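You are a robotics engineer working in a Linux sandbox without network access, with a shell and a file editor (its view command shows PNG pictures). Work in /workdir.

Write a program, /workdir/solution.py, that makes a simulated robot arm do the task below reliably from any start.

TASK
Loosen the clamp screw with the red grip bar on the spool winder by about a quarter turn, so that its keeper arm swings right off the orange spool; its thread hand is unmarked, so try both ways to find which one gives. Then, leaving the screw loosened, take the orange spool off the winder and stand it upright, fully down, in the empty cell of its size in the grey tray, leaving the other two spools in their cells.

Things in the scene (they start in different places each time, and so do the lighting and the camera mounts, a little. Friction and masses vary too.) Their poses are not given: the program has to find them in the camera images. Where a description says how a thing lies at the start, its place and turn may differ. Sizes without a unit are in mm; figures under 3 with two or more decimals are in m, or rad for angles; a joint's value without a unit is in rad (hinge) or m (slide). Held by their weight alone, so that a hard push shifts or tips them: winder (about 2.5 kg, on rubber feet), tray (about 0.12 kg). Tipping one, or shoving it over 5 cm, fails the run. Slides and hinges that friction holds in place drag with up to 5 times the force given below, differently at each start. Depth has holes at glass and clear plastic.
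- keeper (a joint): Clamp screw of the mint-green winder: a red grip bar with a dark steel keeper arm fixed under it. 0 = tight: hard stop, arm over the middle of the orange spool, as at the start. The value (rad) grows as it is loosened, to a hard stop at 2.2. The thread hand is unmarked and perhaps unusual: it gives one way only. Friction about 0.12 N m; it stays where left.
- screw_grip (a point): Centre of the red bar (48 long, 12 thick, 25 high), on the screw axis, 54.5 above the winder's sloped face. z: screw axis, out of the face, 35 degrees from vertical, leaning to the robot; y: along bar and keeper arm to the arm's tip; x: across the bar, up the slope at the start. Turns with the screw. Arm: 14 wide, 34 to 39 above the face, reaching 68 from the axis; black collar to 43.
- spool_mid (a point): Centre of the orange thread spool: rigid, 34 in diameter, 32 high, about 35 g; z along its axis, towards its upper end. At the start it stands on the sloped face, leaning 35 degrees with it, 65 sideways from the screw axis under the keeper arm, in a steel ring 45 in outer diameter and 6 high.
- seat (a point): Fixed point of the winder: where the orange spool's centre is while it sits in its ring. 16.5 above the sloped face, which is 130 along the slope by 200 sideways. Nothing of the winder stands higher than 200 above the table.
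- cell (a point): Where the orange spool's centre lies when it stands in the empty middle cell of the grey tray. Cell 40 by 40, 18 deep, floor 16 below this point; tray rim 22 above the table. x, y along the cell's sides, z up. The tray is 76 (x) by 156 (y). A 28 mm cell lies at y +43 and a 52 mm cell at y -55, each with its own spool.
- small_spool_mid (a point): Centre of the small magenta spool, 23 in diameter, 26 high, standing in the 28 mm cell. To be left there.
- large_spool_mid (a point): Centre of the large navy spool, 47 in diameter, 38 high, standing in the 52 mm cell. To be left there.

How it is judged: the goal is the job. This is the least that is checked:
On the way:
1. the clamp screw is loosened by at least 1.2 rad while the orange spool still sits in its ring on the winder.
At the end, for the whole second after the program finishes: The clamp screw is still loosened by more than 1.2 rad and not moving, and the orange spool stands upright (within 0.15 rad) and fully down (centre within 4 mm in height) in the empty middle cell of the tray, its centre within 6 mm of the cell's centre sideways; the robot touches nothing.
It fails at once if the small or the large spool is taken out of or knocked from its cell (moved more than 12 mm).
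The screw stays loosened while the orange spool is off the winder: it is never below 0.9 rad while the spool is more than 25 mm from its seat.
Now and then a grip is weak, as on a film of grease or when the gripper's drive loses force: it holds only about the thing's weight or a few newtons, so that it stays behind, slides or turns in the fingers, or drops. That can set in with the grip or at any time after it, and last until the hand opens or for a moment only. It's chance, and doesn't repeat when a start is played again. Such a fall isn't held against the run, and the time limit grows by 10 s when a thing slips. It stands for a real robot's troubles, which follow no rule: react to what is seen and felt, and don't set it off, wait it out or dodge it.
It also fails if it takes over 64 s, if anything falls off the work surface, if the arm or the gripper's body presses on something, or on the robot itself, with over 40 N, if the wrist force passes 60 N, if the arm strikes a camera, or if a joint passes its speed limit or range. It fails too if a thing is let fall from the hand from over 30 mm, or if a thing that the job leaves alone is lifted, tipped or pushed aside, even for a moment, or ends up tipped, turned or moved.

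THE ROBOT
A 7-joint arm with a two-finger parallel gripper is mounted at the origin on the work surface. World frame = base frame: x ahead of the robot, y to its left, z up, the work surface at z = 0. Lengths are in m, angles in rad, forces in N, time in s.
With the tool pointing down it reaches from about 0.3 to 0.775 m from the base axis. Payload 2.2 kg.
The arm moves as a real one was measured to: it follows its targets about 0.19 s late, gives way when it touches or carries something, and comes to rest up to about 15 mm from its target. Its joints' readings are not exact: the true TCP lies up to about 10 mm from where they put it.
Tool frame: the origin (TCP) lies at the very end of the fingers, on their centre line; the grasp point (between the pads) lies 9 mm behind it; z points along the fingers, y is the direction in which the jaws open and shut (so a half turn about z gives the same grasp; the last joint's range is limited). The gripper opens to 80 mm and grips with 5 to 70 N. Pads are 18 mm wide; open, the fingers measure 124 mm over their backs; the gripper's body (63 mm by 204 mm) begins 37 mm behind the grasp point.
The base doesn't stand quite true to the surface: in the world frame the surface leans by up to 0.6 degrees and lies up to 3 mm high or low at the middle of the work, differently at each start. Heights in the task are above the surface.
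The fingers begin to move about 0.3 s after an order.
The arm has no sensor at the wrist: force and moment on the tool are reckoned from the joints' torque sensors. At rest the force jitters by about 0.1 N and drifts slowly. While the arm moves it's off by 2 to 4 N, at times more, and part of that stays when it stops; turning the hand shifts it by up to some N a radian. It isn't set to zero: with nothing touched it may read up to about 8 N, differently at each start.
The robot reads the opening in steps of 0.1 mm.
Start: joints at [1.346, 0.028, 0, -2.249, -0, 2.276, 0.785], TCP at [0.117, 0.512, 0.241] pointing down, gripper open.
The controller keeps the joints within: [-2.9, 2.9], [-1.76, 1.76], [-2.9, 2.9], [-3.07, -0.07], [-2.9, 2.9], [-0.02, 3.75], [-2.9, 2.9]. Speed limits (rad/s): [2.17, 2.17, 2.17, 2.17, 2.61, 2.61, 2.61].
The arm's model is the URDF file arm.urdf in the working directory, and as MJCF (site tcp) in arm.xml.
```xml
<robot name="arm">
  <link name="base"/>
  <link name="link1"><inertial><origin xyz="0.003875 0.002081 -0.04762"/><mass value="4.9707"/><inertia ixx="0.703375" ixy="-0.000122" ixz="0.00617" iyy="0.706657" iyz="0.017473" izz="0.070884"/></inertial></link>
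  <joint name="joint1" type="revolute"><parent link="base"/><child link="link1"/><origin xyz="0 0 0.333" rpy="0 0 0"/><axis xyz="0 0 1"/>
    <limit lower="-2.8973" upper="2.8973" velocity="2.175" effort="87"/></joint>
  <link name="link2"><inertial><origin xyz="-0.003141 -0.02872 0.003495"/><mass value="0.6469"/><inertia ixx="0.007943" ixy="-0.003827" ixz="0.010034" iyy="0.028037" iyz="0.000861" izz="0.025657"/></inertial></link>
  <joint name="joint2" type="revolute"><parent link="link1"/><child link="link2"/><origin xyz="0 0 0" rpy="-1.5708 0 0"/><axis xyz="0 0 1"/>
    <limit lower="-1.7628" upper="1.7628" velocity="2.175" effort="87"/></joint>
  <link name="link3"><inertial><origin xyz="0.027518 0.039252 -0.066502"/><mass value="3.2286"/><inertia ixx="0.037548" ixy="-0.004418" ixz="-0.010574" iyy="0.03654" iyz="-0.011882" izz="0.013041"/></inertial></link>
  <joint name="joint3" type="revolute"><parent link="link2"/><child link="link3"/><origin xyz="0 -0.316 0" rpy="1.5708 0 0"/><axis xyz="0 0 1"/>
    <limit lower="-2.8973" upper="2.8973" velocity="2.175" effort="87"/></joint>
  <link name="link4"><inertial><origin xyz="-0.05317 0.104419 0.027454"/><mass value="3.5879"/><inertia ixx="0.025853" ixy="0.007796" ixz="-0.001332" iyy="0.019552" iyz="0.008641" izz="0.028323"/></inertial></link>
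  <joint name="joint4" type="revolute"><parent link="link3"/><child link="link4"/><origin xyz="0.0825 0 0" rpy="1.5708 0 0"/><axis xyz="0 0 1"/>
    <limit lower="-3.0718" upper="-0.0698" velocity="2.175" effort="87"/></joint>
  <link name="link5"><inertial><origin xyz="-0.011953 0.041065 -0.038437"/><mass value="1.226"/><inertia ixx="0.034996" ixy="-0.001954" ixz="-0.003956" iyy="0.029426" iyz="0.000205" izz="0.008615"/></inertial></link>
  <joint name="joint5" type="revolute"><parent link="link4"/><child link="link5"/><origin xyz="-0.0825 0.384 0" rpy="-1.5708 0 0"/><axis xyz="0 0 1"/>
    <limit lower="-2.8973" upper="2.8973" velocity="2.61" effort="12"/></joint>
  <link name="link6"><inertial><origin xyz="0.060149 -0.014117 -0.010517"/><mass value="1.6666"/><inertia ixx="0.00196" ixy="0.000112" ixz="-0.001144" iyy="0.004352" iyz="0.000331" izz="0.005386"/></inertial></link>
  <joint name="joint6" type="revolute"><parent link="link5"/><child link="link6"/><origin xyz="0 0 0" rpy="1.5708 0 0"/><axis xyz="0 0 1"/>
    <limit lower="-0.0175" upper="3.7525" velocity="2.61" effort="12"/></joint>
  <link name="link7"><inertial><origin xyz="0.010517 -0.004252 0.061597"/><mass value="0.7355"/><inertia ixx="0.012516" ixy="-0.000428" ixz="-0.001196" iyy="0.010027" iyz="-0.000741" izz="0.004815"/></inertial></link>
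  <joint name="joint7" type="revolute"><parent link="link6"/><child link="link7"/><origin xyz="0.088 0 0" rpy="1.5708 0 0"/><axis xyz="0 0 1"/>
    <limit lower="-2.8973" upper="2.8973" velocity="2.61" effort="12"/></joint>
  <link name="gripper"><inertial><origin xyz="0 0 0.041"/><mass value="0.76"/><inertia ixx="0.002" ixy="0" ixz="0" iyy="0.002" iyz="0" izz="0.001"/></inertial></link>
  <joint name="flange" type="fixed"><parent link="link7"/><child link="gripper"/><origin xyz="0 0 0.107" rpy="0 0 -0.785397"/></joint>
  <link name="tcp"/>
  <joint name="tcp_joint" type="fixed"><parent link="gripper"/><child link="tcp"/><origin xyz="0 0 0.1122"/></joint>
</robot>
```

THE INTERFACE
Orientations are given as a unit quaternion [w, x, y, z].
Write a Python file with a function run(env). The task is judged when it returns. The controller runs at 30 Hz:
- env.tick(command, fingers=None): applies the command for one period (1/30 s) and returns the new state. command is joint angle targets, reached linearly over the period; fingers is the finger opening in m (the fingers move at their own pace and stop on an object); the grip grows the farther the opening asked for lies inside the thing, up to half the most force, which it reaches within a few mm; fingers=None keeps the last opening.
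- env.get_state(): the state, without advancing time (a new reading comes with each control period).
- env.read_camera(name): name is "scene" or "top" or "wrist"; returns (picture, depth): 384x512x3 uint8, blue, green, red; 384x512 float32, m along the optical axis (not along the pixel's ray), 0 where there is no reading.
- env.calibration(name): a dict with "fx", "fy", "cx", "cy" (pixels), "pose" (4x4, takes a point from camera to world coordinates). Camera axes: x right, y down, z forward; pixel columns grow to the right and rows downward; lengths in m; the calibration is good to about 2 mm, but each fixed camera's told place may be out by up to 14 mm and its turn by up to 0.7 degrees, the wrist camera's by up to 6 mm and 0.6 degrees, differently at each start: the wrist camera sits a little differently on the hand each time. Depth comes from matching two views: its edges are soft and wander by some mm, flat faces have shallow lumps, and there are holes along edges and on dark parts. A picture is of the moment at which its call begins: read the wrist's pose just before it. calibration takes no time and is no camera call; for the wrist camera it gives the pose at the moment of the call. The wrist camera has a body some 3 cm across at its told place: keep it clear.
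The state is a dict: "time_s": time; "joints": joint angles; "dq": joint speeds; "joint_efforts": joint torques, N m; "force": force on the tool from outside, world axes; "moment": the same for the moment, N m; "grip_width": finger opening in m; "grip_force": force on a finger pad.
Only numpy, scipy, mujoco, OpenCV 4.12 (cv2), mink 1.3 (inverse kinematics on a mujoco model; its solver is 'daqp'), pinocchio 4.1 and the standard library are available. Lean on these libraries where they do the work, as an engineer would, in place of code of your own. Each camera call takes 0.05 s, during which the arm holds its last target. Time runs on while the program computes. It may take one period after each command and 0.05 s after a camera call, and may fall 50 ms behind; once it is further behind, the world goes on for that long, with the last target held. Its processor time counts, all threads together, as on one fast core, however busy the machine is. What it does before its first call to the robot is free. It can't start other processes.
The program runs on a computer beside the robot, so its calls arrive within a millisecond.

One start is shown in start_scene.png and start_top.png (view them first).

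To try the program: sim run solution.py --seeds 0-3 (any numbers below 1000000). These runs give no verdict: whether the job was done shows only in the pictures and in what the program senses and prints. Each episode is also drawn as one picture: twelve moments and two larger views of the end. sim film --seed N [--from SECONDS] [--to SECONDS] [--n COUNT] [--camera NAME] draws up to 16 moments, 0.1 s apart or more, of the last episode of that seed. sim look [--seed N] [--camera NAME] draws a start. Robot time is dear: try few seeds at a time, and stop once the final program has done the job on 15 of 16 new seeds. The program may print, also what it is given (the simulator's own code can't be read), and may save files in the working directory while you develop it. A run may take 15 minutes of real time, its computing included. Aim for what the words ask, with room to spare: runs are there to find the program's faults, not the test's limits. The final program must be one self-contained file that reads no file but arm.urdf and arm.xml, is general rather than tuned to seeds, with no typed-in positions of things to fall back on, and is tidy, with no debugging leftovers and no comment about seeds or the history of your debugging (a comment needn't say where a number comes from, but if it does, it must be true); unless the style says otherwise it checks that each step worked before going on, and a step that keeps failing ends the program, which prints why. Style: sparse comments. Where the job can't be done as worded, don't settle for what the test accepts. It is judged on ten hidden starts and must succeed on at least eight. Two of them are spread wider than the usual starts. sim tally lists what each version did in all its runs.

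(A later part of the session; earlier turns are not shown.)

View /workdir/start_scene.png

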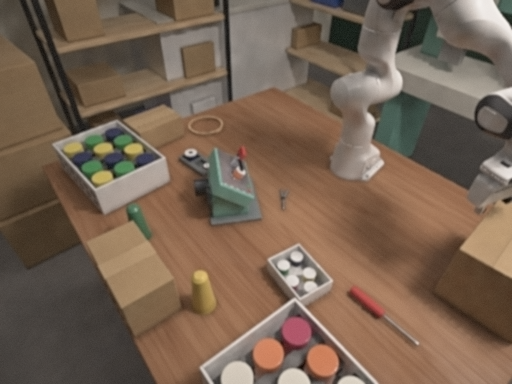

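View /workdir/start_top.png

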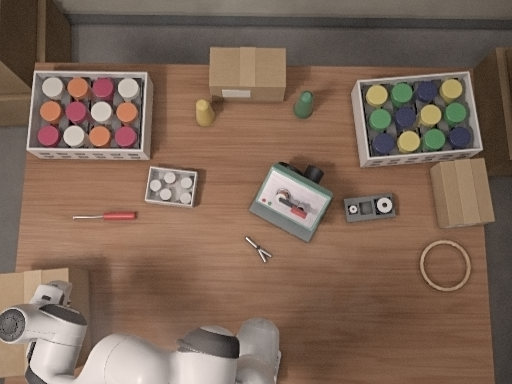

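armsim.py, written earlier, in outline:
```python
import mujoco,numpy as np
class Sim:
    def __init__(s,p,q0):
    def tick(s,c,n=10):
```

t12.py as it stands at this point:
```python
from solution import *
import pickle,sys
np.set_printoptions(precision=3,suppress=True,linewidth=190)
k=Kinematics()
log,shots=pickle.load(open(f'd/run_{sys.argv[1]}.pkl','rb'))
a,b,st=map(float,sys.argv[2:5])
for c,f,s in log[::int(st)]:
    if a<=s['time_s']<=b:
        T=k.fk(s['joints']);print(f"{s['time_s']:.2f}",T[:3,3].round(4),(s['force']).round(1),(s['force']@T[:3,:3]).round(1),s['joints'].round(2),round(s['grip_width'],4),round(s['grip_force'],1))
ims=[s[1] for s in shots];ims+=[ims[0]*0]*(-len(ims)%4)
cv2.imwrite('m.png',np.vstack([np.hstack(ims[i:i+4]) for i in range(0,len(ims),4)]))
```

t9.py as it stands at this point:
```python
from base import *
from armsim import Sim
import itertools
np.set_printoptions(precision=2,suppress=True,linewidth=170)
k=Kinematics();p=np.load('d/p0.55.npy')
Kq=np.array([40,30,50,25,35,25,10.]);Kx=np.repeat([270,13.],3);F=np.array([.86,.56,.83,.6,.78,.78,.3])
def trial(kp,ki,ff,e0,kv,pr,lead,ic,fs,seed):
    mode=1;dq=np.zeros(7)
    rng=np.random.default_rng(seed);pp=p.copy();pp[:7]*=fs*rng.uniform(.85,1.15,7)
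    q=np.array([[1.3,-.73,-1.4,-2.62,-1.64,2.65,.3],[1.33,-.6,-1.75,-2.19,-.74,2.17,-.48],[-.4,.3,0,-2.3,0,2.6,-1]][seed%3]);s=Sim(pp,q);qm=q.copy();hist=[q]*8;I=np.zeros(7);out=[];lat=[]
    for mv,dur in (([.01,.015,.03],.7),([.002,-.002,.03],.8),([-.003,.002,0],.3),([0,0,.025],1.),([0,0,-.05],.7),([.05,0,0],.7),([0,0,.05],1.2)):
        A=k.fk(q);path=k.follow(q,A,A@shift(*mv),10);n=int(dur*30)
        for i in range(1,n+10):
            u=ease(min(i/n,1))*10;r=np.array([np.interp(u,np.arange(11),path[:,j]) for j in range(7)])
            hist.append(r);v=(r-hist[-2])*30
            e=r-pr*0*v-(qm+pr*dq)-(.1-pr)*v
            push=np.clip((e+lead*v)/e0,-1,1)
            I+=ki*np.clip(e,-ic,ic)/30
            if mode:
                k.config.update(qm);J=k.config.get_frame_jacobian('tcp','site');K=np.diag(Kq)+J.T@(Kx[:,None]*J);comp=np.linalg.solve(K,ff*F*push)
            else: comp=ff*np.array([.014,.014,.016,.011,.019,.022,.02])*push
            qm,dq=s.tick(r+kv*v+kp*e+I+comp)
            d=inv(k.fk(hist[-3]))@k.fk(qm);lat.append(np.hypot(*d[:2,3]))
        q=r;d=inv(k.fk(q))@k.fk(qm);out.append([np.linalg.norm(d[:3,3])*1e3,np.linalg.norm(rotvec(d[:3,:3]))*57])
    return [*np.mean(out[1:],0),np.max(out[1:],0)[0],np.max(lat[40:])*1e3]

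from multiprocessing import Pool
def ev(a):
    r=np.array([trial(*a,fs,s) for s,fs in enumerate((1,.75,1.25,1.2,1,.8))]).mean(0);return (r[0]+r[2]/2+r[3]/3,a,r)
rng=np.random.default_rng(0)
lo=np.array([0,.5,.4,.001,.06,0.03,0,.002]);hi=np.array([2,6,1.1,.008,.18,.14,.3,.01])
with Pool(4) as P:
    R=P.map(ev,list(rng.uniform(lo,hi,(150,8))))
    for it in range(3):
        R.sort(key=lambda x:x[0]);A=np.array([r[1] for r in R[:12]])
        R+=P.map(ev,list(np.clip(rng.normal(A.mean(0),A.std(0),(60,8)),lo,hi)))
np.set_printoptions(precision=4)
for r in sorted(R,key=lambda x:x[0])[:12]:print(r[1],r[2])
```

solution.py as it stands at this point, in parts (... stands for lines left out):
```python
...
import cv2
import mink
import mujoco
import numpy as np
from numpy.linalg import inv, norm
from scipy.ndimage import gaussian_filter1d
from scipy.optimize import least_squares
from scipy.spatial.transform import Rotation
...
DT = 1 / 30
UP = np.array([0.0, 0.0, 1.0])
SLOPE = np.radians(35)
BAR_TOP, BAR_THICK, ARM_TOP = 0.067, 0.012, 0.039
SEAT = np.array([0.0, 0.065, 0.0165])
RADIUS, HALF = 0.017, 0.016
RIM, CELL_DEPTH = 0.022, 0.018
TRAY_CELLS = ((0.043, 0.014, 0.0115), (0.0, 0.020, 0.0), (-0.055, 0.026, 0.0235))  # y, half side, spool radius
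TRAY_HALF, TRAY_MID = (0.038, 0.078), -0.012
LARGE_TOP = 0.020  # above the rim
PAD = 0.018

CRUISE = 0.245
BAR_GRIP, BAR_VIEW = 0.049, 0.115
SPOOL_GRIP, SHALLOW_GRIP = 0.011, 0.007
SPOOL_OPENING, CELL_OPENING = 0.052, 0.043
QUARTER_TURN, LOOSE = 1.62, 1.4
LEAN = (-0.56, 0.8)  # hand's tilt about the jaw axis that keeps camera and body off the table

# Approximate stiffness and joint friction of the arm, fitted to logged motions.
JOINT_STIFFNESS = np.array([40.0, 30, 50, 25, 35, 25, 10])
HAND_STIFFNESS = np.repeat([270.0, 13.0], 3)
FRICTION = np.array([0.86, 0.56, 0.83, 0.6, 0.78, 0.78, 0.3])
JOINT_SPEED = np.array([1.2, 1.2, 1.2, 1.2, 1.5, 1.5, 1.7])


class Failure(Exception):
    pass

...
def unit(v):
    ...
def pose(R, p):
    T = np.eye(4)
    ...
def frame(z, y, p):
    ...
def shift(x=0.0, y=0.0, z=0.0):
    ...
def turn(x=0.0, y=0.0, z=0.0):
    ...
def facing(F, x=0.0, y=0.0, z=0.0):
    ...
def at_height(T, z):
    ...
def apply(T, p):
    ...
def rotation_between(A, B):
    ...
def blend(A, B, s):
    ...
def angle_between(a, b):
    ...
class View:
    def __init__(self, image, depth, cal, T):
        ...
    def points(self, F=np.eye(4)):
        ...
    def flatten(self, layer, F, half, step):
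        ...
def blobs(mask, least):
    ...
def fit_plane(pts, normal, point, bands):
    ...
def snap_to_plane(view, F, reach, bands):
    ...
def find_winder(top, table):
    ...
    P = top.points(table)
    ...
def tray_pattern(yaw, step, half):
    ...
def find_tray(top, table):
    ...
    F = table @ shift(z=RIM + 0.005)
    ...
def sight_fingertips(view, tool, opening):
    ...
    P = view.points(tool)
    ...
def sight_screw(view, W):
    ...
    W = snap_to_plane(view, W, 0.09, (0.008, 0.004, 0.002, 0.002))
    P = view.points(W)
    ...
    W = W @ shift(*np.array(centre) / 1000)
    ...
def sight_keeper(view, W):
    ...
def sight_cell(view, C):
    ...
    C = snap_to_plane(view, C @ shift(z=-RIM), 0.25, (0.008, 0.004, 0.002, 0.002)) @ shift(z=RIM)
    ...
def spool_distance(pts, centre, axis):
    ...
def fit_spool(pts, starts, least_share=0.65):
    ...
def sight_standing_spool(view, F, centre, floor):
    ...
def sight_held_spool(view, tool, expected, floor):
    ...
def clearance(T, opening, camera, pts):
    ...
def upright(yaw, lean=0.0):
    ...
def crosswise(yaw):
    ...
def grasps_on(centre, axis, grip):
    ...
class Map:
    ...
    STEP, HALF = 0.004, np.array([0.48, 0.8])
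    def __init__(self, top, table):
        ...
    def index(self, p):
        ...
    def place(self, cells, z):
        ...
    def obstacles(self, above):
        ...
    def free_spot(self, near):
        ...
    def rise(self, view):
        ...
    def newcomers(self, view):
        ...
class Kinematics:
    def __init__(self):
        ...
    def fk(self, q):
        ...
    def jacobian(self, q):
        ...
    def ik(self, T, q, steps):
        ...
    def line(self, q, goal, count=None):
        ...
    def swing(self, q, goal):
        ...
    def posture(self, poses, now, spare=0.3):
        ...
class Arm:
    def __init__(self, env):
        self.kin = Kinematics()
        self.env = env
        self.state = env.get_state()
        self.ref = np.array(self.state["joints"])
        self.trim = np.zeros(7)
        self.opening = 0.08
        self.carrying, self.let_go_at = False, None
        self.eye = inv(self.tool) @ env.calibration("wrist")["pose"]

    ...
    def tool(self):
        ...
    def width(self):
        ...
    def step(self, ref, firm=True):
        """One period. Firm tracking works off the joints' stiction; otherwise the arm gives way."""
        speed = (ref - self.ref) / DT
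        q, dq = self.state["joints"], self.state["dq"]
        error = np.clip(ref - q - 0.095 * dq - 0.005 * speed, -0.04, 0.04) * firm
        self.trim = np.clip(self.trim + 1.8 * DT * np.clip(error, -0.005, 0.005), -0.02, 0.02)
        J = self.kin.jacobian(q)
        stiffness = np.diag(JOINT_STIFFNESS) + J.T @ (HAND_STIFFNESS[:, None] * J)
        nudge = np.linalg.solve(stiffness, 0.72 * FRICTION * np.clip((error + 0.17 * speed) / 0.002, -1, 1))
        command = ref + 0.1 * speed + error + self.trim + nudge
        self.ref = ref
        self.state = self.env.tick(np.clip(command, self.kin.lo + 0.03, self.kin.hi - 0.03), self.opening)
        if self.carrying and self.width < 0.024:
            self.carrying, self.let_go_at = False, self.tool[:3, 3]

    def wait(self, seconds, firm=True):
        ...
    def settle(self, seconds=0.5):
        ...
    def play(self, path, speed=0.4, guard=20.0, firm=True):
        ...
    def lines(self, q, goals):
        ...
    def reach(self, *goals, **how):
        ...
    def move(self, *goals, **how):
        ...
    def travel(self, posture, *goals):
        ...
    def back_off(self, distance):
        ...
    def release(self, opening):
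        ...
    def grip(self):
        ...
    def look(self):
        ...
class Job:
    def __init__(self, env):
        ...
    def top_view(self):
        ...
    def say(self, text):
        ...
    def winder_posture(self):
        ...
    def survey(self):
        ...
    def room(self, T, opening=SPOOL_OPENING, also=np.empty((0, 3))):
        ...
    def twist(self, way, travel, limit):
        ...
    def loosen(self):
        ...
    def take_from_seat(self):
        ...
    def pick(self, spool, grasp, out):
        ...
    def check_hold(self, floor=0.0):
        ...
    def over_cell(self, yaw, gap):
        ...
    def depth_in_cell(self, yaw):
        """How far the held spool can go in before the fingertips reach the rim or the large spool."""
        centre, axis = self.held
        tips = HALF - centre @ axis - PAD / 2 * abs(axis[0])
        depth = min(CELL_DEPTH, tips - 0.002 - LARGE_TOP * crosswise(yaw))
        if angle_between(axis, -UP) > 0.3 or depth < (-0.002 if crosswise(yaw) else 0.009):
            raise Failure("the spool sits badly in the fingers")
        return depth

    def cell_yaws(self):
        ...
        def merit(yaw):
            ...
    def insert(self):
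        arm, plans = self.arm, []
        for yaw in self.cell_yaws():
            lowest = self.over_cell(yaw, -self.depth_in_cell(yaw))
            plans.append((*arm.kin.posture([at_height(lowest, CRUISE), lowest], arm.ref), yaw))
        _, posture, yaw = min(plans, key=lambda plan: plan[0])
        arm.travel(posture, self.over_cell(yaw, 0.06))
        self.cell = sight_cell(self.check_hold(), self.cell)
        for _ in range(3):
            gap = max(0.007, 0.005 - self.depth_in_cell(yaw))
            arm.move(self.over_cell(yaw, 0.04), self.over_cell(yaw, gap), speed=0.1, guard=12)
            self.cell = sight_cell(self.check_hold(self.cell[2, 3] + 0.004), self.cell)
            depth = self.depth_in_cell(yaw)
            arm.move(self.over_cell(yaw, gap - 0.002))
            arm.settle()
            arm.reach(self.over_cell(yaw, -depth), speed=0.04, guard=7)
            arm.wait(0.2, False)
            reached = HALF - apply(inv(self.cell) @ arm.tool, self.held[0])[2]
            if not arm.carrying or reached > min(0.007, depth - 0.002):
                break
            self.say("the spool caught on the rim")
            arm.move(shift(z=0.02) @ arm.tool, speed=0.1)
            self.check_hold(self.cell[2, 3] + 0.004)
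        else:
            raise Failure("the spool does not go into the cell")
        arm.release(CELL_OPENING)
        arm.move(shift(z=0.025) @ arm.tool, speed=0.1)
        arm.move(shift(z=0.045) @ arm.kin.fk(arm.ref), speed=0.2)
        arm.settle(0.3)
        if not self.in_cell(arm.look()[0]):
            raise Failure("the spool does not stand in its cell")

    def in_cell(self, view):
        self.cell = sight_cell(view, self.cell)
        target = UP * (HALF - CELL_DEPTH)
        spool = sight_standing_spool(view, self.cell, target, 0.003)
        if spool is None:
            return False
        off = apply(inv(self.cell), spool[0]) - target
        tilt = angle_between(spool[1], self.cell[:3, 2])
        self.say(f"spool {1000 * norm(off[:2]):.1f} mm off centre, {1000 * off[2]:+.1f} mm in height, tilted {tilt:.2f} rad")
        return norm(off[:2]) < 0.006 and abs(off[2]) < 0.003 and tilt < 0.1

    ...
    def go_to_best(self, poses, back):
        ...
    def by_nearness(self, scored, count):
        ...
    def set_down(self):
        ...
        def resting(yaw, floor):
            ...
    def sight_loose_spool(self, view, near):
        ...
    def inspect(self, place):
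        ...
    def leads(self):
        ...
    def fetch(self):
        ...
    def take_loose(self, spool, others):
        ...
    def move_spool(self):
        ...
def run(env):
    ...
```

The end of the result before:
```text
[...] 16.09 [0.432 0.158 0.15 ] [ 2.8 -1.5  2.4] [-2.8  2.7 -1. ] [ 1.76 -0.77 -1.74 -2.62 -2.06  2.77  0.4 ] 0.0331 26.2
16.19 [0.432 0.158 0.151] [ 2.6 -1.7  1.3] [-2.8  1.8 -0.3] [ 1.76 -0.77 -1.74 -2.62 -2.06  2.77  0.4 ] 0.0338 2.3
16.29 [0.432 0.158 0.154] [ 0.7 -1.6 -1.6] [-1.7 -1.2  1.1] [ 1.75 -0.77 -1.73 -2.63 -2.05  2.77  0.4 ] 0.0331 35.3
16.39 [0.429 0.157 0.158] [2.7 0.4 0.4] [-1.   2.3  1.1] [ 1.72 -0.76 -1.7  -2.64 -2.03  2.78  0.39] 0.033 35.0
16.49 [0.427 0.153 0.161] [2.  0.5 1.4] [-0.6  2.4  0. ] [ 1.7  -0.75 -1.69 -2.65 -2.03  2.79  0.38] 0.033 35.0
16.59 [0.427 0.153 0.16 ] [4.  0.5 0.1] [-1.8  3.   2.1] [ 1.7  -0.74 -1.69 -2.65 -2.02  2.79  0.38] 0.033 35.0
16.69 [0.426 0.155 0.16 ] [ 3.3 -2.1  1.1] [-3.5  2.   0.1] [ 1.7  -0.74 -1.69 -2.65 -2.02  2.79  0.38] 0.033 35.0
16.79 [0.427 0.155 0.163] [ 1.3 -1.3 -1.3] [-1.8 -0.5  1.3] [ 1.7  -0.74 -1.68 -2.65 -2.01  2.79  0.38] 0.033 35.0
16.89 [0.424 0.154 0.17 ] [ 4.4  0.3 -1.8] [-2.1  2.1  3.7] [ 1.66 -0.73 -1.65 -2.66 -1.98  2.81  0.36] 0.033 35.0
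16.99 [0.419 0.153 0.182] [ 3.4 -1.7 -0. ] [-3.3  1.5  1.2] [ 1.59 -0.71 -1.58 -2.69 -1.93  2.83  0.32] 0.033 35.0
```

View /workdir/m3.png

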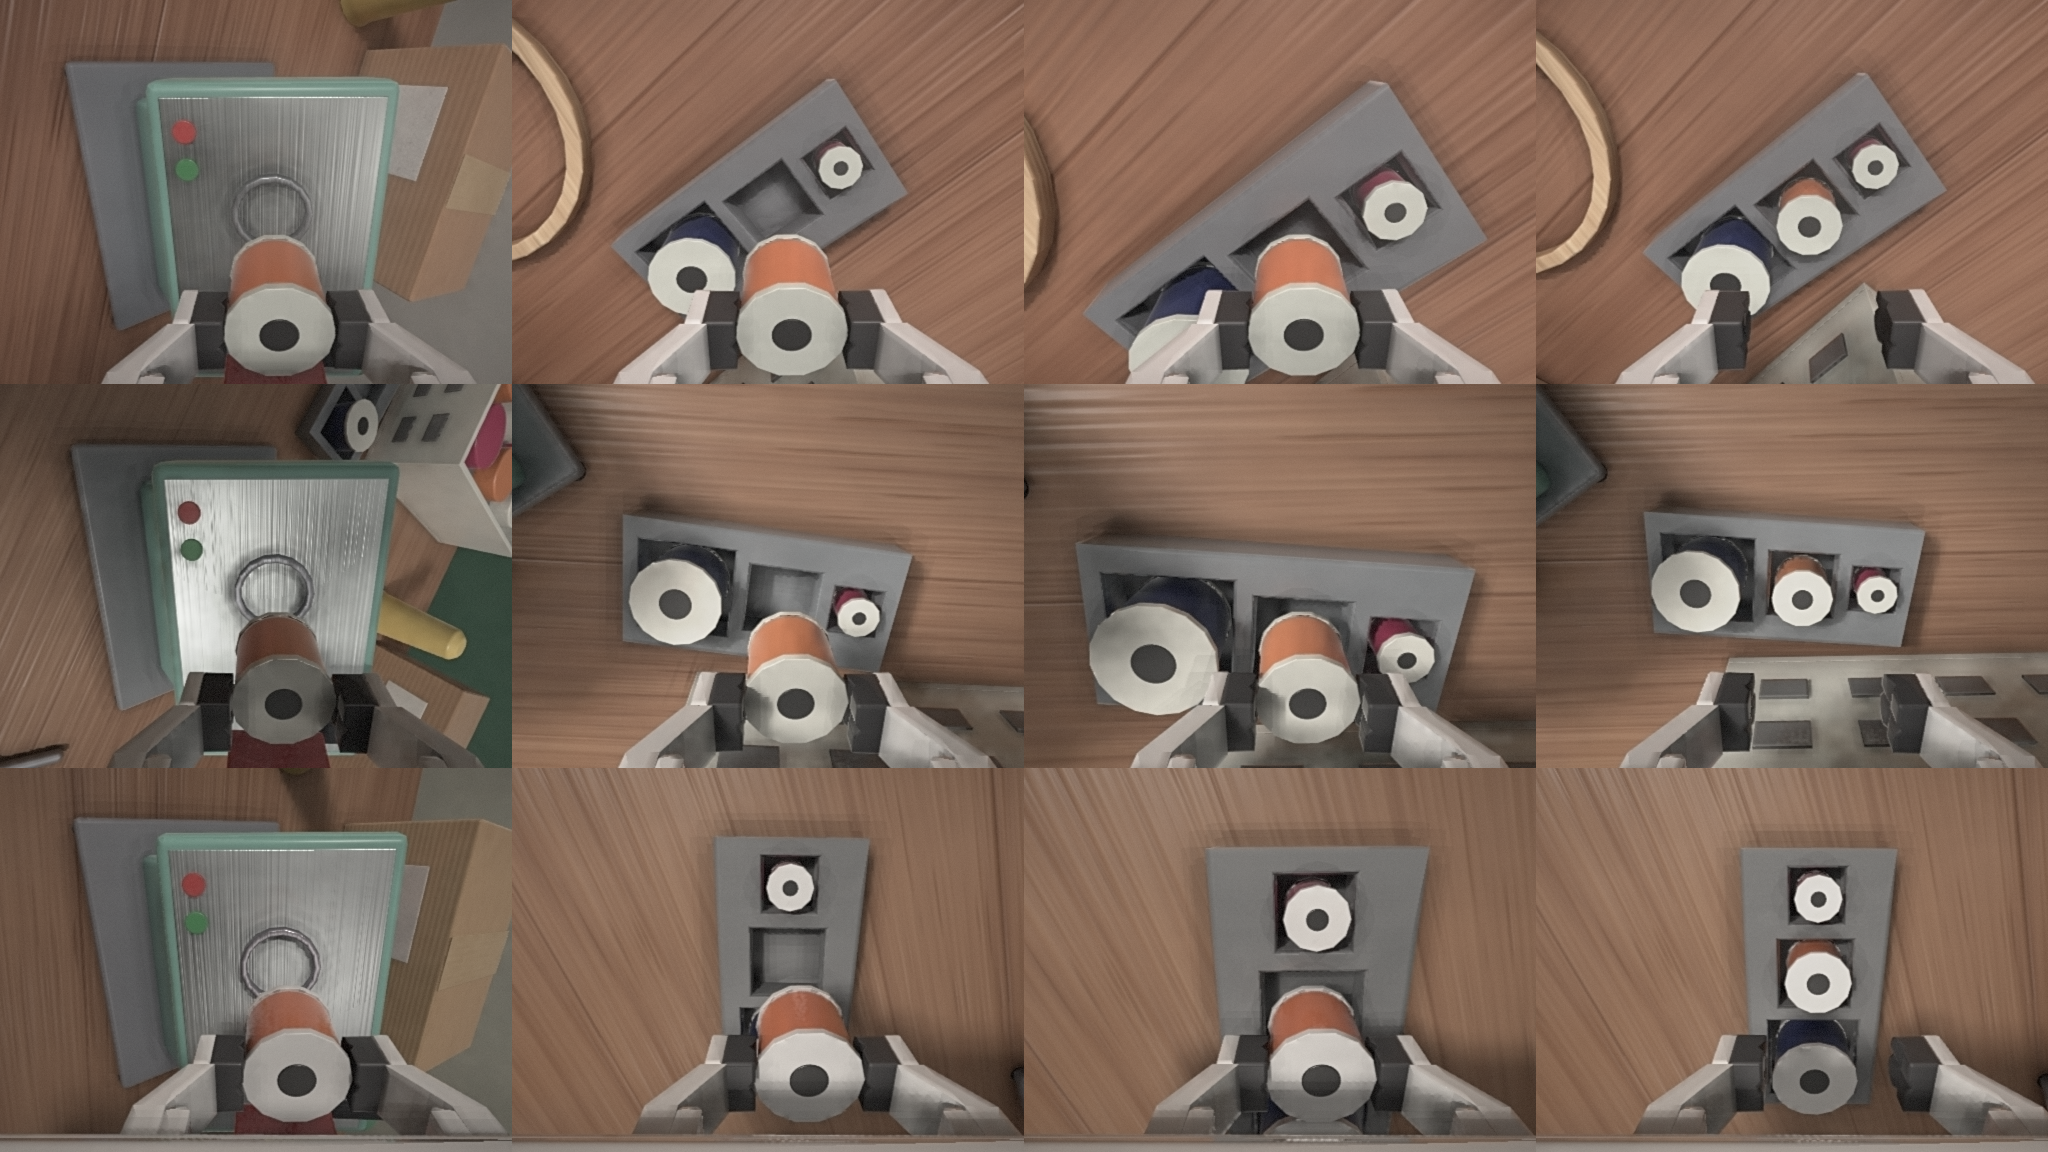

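```bash
cd /workdir; python - <<'E'
exec(open('ed.py').read())
rep('''# Approximate stiffness and joint friction of the arm, fitted to logged motions.
JOINT_STIFFNESS = np.array([40.0, 30, 50, 25, 35, 25, 10])
HAND_STIFFNESS = np.repeat([270.0, 13.0], 3)
''','''# Approximate model of the arm's own controller and joint friction; it reproduces logged motions.
JOINT_STIFFNESS, HAND_STIFFNESS = np.array([40.0, 30, 50, 25, 35, 25, 10]), np.repeat([270.0, 13.0], 3)
JOINT_DAMPING, HAND_DAMPING = np.array([5.4, 7.1, 6.7, 5.5, 4.0, 2.3, 1.3]), np.repeat([22.0, 1.7], 3)
''')
between("        speed = (ref - self.ref) / DT","        self.ref = ref\n        self.state",'''        speed = (ref - self.ref) / DT
        self.accel += G[0] * (np.clip((speed - self.speed) / DT, -5, 5) - self.accel)
        self.speed = speed
        q, dq = self.state["joints"], self.state["dq"]
        error = np.clip(self.ref - q - G[1] * dq - (G[2] - G[1]) * speed, -0.04, 0.04) * firm
        self.trim = np.clip(self.trim + G[3] * DT * np.clip(error, -0.005, 0.005), -0.02, 0.02)
        J = self.kin.jacobian(q)
        J[:3] += np.cross(FLANGE * UP, J[3:].T).T
        torque = (G[4] * (JOINT_DAMPING * speed + J.T @ (HAND_DAMPING * (J @ speed))) + G[5] * self.kin.config.get_inertia_matrix() @ self.accel
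                  + G[6] * FRICTION * np.clip((error + G[7] * speed) / G[8], -1, 1))
        stiffness = np.diag(JOINT_STIFFNESS) + J.T @ (HAND_STIFFNESS[:, None] * J)
        command = ref + np.linalg.solve(stiffness, torque) + G[9] * error + self.trim
''')
rep("PAD = 0.018\n","PAD, FLANGE = 0.018, 0.1122\nG=[.6,.09,.06,1.8,.9,.8,.75,.17,.002,1]\n")
rep("self.trim = np.zeros(7)\n","self.trim, self.speed, self.accel = np.zeros((3, 7))\n")
open('sol_t.py','w').write(s)
E
cat > t16.py <<'E'
import numpy as np,sol_t as S,solution as O
from sol_t import shift,inv,norm
from armsim import Sim
from multiprocessing import Pool
np.set_printoptions(precision=3,suppress=True,linewidth=170)
p=np.load('d/p0.55.npy')
class Env:
    def __init__(s,q,pp): s.s=Sim(pp,q);s.q=q;s.dq=q*0;s.log=[];s.t=0;s.rng=np.random.default_rng(1)
    def get_state(s): return dict(joints=s.q,dq=s.dq+s.rng.normal(0,.001,7),force=np.zeros(3),grip_width=.08,time_s=s.t)
    def calibration(s,n): return dict(pose=np.eye(4))
    def tick(s,c,f): s.q,s.dq=s.s.tick(c);s.log.append(s.q);s.t+=1/30;return s.get_state()
def trial(M,fs,seed):
    rng=np.random.default_rng(seed);pp=p.copy();pp[:7]*=fs*rng.uniform(.85,1.15,7);pp[25]+=rng.uniform(-.008,.008)
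    q=np.array([[1.6,-.7,-1.6,-2.69,-1.95,2.83,.34],[1.76,-.9,-2.28,-1.86,-.96,2.31,-1.67],[-.4,.3,0,-2.3,0,2.6,-1]][seed%3]);e=Env(q,pp);a=M.Arm(e);out=[]
    for mv,sp in (([.03,.05,.03],.4),([0,0,.035],.1),([.002,-.002,0],.4),([0,0,.023],.04),([0,0,-.02],.06),([0,0,-.05],.2),([.06,0,.03],.3),([0,0,.03],.06),([0,0,-.012],.06)):
        A=a.kin.fk(a.ref);B=A@shift(*mv);e.log=[];a.move(B,speed=sp);a.settle(.4)
        P=np.array([(inv(A)@a.kin.fk(x))[:3,3] for x in e.log]);u=np.array(mv)/norm(mv);al=np.clip(P@u,0,norm(mv))
        out.append([norm(P[-1]-mv)*1e3,norm(P-np.outer(al,u),axis=1).max()*1e3])
    return [*np.mean(out[1:],0),*np.max(out[1:],0),e.t]
def ev(g,M=S):
    if g is not None:S.G[:]=g
    try:r=np.array([trial(M,fs,s) for s,fs in enumerate((1,.75,1.25,1.2,1,.8))]).mean(0)
    except Exception: return (99,g,None)
    return (r[0]+r[1]*.7+r[2]/2+r[3]/4,g,r)
if __name__=='__main__':
    print('old',ev(None,O));print(ev(None))
    rng=np.random.default_rng(0)
    lo=np.array([.3,.05,0.02,.3,.6,.3,.6,.05,.001,.3]);hi=np.array([1,.12,.12,2.5,1.1,1.1,1,.4,.005,1.4])
    with Pool(4) as P:
        R=P.map(ev,list(rng.uniform(lo,hi,(120,10))))
        for it in range(3):
            R.sort(key=lambda x:x[0]);A=np.array([r[1] for r in R[:12]])
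            R+=P.map(ev,list(np.clip(rng.normal(A.mean(0),A.std(0),(50,10)),lo,hi)))
    R.sort(key=lambda x:x[0])
    for r in R[:8]:print(r[1],r[2])
    print(ev(np.mean([r[1] for r in R[:10]],0)))
E
OMP_NUM_THREADS=1 python t16.py 2>&1 | grep -v -e WARN -e '^$'; rm -f MUJOCO_LOG.TXT
```

```text
old (np.float64(6.778319493593738), None, array([0.899, 4.036, 1.45 , 9.317, 8.683]))
(np.float64(3.5614357932349825), None, array([0.789, 1.85 , 1.193, 3.523, 8.517]))
[0.848 0.08  0.09  2.5   0.705 0.795 0.875 0.4   0.001 0.946] [0.593 1.17  0.935 2.095 8.172]
[0.923 0.07  0.083 2.325 0.729 0.838 0.855 0.4   0.001 0.95 ] [0.574 1.188 0.966 2.059 8.106]
[0.919 0.068 0.12  1.572 0.822 0.83  0.879 0.3   0.001 1.196] [0.717 1.073 0.956 1.88  8.178]
[0.829 0.066 0.085 1.88  0.767 0.838 0.913 0.4   0.001 1.047] [0.601 1.172 0.993 2.009 8.117]
[0.888 0.067 0.081 1.551 0.774 0.905 0.952 0.4   0.001 0.97 ] [0.657 1.167 0.922 1.964 8.267]
[0.852 0.07  0.093 2.5   0.715 0.752 0.926 0.36  0.001 1.038] [0.598 1.198 0.93  2.107 8.294]
[0.801 0.08  0.075 2.5   0.695 0.88  0.895 0.234 0.001 0.742] [0.59  1.212 0.963 2.089 8.283]
[0.895 0.071 0.093 1.985 0.741 0.865 0.876 0.323 0.001 0.996] [0.656 1.126 0.996 2.082 8.156]
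(np.float64(2.4351798079323097), array([0.856, 0.073, 0.093, 2.113, 0.746, 0.844, 0.892, 0.354, 0.001, 1.001]), array([0.631, 1.147, 0.975, 2.055, 8.178]))
```

```bash
cd /workdir; cp sol_t.py solution.py; python - <<'E'
exec(open('ed.py').read())
rep("G=[.6,.09,.06,1.8,.9,.8,.75,.17,.002,1]\n","")
between("        self.accel += G[0]","        self.ref = ref\n        self.state",'''        self.accel += 0.85 * (np.clip((speed - self.speed) / DT, -5, 5) - self.accel)
        self.speed = speed
        q, dq = self.state["joints"], self.state["dq"]
        error = np.clip(self.ref - q - 0.073 * dq - 0.02 * speed, -0.04, 0.04) * firm
        self.trim = np.clip(self.trim + 2 * DT * np.clip(error, -0.005, 0.005), -0.02, 0.02)
        J = self.kin.jacobian(q)
        J[:3] += np.cross(FLANGE * UP, J[3:].T).T
        torque = (0.75 * (JOINT_DAMPING * speed + J.T @ (HAND_DAMPING * (J @ speed)))
                  + 0.85 * self.kin.config.get_inertia_matrix() @ self.accel
                  + 0.87 * FRICTION * np.clip((error + 0.35 * speed) / 0.0012, -1, 1))
        stiffness = np.diag(JOINT_STIFFNESS) + J.T @ (HAND_STIFFNESS[:, None] * J)
        command = ref + np.linalg.solve(stiffness, torque) + error + self.trim
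''')
rep("depth = min(CELL_DEPTH, tips","depth = min(CELL_DEPTH - 0.0015, tips")
rep('''            arm.reach(self.over_cell(yaw, -depth), speed=0.04, guard=7)
            arm.wait(0.2, False)
''','''            free = arm.reach(self.over_cell(yaw, -depth), speed=0.04, guard=8)
            arm.wait(0.2, free)
''')
rep("norm(off[:2]) < 0.006 and","norm(off[:2]) < 0.007 and")
rep("arm.move(shift(z=0.025) @ arm.tool, speed=0.1)","arm.move(shift(z=0.02) @ arm.tool, speed=0.06)")
rep("arm.move(shift(z=0.045) @ arm.kin","arm.move(shift(z=0.05) @ arm.kin")
save()
E
cat > fault.txt <<'E'

_k=Kinematics()
def FAULT(F,st,f,shots):
    t=st['time_s'];p=_k.fk(st['joints'])[:3,3]
    if 'g' not in F and abs(st['grip_width']-.0332)<.001 and st['grip_force']>30 and t>13: F['g']=(t,p)
    if 'g' in F and 'd' not in F:
        d=p-F['g'][1]
        if MODE=='lift' and norm(d)>.003 or MODE=='high' and norm(d)>.04 or MODE=='mid' and abs(d[1])>DIST or MODE=='tray' and p[2]<DIST and abs(d[1])>.1:
            F['d']=t;print('INJECT',round(t,1),p.round(3))
    if 'd' in F and t<F['d']+.25: return .04
    return f
E
mk(){ (cat solution.py wrap.txt; echo "MODE='$1';DIST=$2"; cat fault.txt) > ex_$1.py; }; mk mid 0.05; mk high 0; sim run ex_mid.py --seeds 2,4; sim run ex_high.py --seeds 3
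```

```text
seed 2: stopped at 64.00 s: out of time (64.0 s, 1.66 s of it while the program computed)
  peaks (forces smoothed over 0.04 s; joint_speed as a share of its limit): {'wrist_N': 7.3, 'joint_speed': 0.65}
  printed:
      6.6 s        . twist 1 False w=0.0118 f=35
      7.3 s        . twist -1 False w=0.0118 f=35
      8.8 s  keeper arm at -0.04 rad
     12.5 s        . twist 1 False w=0.0118 f=35
     15.0 s        . twist -1 True w=0.0118 f=35
     17.4 s  keeper arm at -1.59 rad
     17.4 s        . cell_yaws [3.14 0.  ]
     22.8 s        . check_hold [-0.6  0.2  5.4] [ 0.01  0.01 -1.  ] w=0.0332 f=35 cell=[ 0.4811 -0.2524  0.021 ]
     22.8 s        . cell_yaws [3.14 0.  ]
    INJECT 23.6 [0.5   0.045 0.254]
     25.2 s  the spool slipped out of the fingers; trying again
     28.2 s        . inspect [ 0.459 -0.343  0.02 ]
     28.2 s  spool found at [ 0.404 -0.27   0.009], tilted 1.56 rad
     35.0 s        . check_hold [ 0.9 -1.3  6.1] [-0.02  1.   -0.  ] w=0.0318 f=35 cell=[ 0.4811 -0.2524  0.021 ]
     35.0 s        . cell_yaws [3.14]
     35.0 s  the spool sits badly in the fingers; trying again
     38.0 s        . check_hold [ 0.9 -2.   6. ] [-0.01  1.   -0.01] w=0.0318 f=35 cell=[ 0.4811 -0.2524  0.021 ]
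     41.3 s        . set_down [ 0.335 -0.249  0.019]
     43.2 s        . inspect [ 0.335 -0.249  0.019]
     43.2 s  spool found at [ 0.339 -0.25   0.011], tilted 1.55 rad
     50.5 s        . check_hold [-0.1  0.1  0.1] [ 1.    0.   -0.02] w=0.0333 f=35 cell=[ 0.4811 -0.2524  0.021 ]
     50.5 s        . cell_yaws [0.   3.59]
     50.5 s  the spool sits badly in the fingers; trying again
     53.1 s        . check_hold [-0.1  0.1  0.1] [ 1.    0.   -0.02] w=0.0333 f=35 cell=[ 0.4811 -0.2524  0.021 ]
     56.3 s        . set_down [ 0.333 -0.248  0.015]
     58.5 s        . inspect [ 0.333 -0.248  0.015]
     58.5 s  spool found at [ 0.333 -0.25   0.013], tilted 1.55 rad
seed 4: ran (45.25 s, 2.35 s of it while the program computed)
  peaks (forces smoothed over 0.04 s; joint_speed as a share of its limit): {'wrist_N': 10.76, 'joint_speed': 0.66}
  printed:
      6.8 s        . twist 1 False w=0.0118 f=35
      9.4 s        . twist -1 True w=0.0118 f=35
     11.8 s  keeper arm at -1.60 rad
     11.8 s        . cell_yaws [3.14 0.  ]
     17.4 s        . check_hold [-0.  -0.6  5.8] [-0.   -0.01 -1.  ] w=0.0332 f=35 cell=[ 0.4823 -0.2773  0.0268]
     17.4 s        . cell_yaws [3.14 0.  ]
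    INJECT 18.2 [0.49  0.008 0.255]
     19.8 s  the spool slipped out of the fingers; trying again
     23.0 s        . inspect [ 0.583 -0.099  0.02 ]
     23.0 s  spool found at [ 0.585 -0.099  0.017], tilted 1.55 rad
     23.0 s  there is no room to grip the spool; trying again
     24.5 s        . inspect [ 0.585 -0.099  0.017]
     24.5 s  spool found at [ 0.584 -0.101  0.017], tilted 1.55 rad
     24.5 s  there is no room to grip the spool; trying again
     25.9 s        . inspect [ 0.584 -0.101  0.017]
     25.9 s  spool found at [ 0.585 -0.1    0.017], tilted 1.55 rad
     25.9 s  there is no room to grip the spool; trying again
     27.4 s        . inspect [ 0.585 -0.1    0.017]
     27.4 s  spool found at [ 0.584 -0.101  0.017], tilted 1.54 rad
     27.4 s  there is no room to grip the spool; trying again
     28.9 s        . inspect [ 0.584 -0.101  0.017]
     28.9 s  spool found at [ 0.585 -0.1    0.017], tilted 1.56 rad
     35.0 s        . check_hold [ 1.3 -0.4 -3.9] [-0.69 -0.02 -0.73] w=0.0336 f=35 cell=[ 0.4823 -0.2773  0.0268]
     35.0 s        . cell_yaws [3.14 0.  ]
     35.0 s  the spool sits badly in the fingers; trying again
     38.6 s        . check_hold [ 1.5 -0.2 -3.8] [-0.68 -0.03 -0.73] w=0.0336 f=35 cell=[ 0.4823 -0.2773  0.0268]
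     41.5 s        . set_down [ 0.578 -0.151  0.016]
     43.6 s        . inspect [ 0.578 -0.151  0.016]
     43.6 s  spool found at [ 0.581 -0.157  0.017], tilted 0.02 rad
     43.6 s  there is no room to grip the spool; trying again
     43.6 s  stopped: the spool could not be brought to its cell
    tag 0.1913
seed 2 drawn, picture: /workdir/pics/film_39_2.png
seed 4 drawn, picture: /workdir/pics/film_39_4.png
2 run
seed 3: stopped at 55.26 s: the arm or the gripper's body pressed on something with over 40 N (55.26 s, 1.15 s of it while the program computed)
  peaks (forces smoothed over 0.04 s; joint_speed as a share of its limit): {'wrist_N': 43.77, 'joint_speed': 0.65}
  printed:
      7.0 s        . twist 1 False w=0.0118 f=35
      9.6 s        . twist -1 True w=0.0118 f=35
     12.0 s  keeper arm at -1.61 rad
     12.0 s        . cell_yaws [3.14 0.  ]
    INJECT 17.2 [0.438 0.066 0.179]
     17.8 s  the spool is not seen in the fingers; trying again
     20.9 s        . set_down [0.427 0.064 0.192]
     25.7 s        . inspect [0.061 0.277 0.159]
     28.9 s        . inspect [ 0.594 -0.212  0.023]
     28.9 s  the spool is nowhere to be seen; trying again
     36.8 s        . inspect [ 0.59  -0.212  0.018]
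     36.8 s  the spool is nowhere to be seen; trying again
     39.7 s        . inspect [ 0.45  -0.26   0.119]
     45.0 s        . inspect [0.514 0.013 0.168]
     47.2 s        . inspect [ 0.59  -0.212  0.021]
     47.2 s  the spool is nowhere to be seen; trying again
     51.2 s        . inspect [ 0.107 -0.262  0.158]
     52.4 s  the hand met something while crossing the table; trying again
     53.9 s  the hand met something while crossing the table; trying again
seed 3 drawn, picture: /workdir/pics/film_40_3.png
1 run
```

View /workdir/pics/film_40_3.png

```bash
cd /workdir; ls -t d/run* | head -4; python t12.py 0.1913 0 0 1; python -c "
import cv2;m=cv2.imread('m.png');cv2.imwrite('m.png',cv2.resize(m,None,fx=.8,fy=.8))"; sim film --seed 3 --from 17 --to 20 --n 12 --camera scene;  sim film --seed 3 --from 17 --to 19 --n 12 --camera wrist
```

View /workdir/m.png

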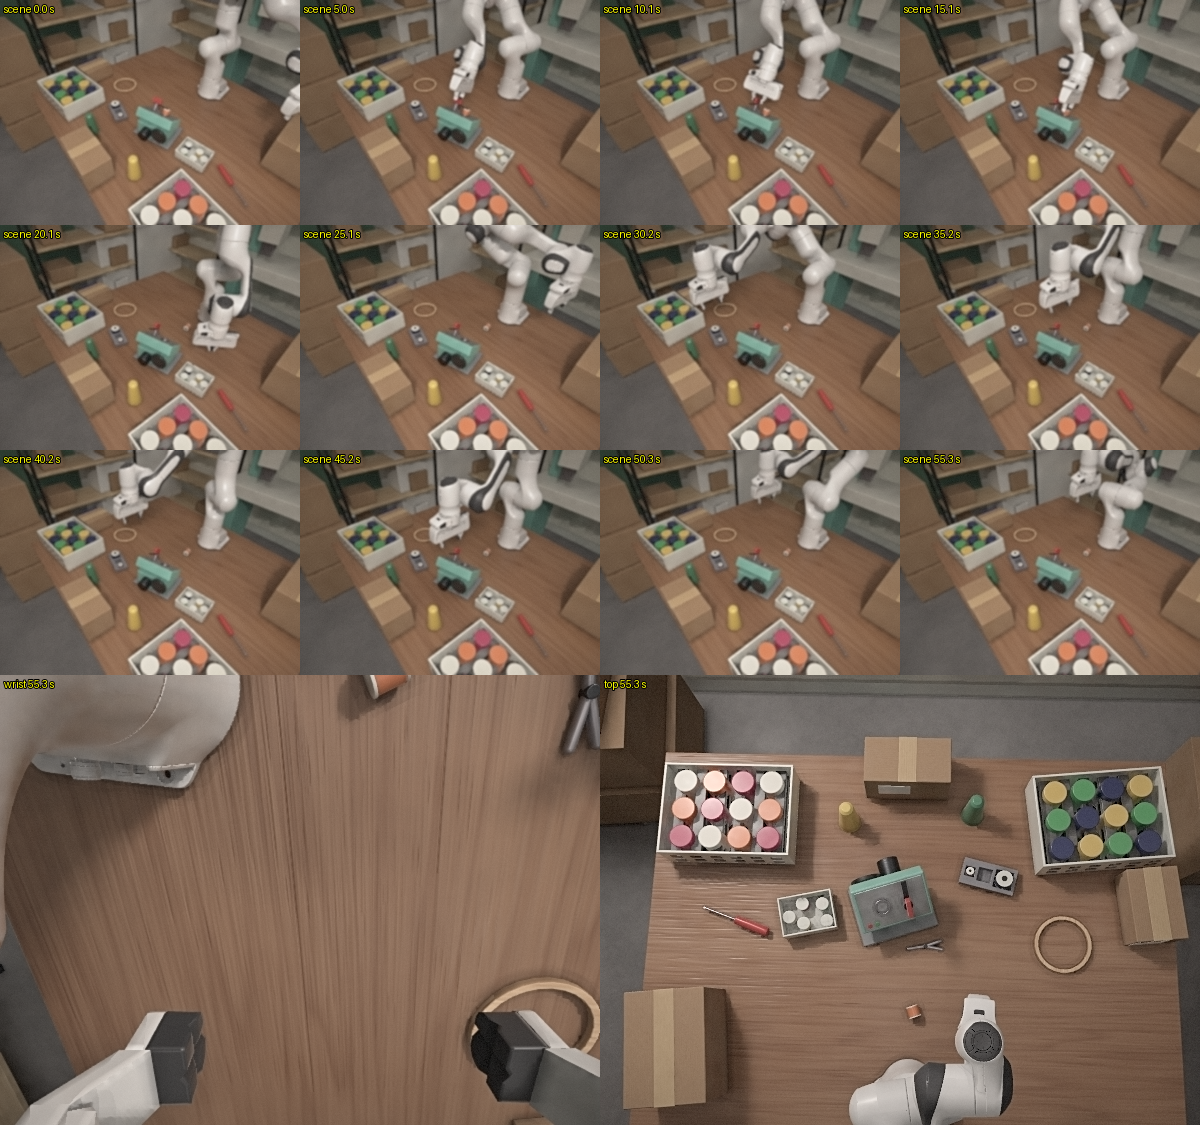

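```text
d/run_0.1913.pkl
d/run_0.2205.pkl
d/run_0.2097.pkl
d/run_0.1927.pkl
picture: /workdir/pics/part_0_3.png
picture: /workdir/pics/part_1_3.png
```

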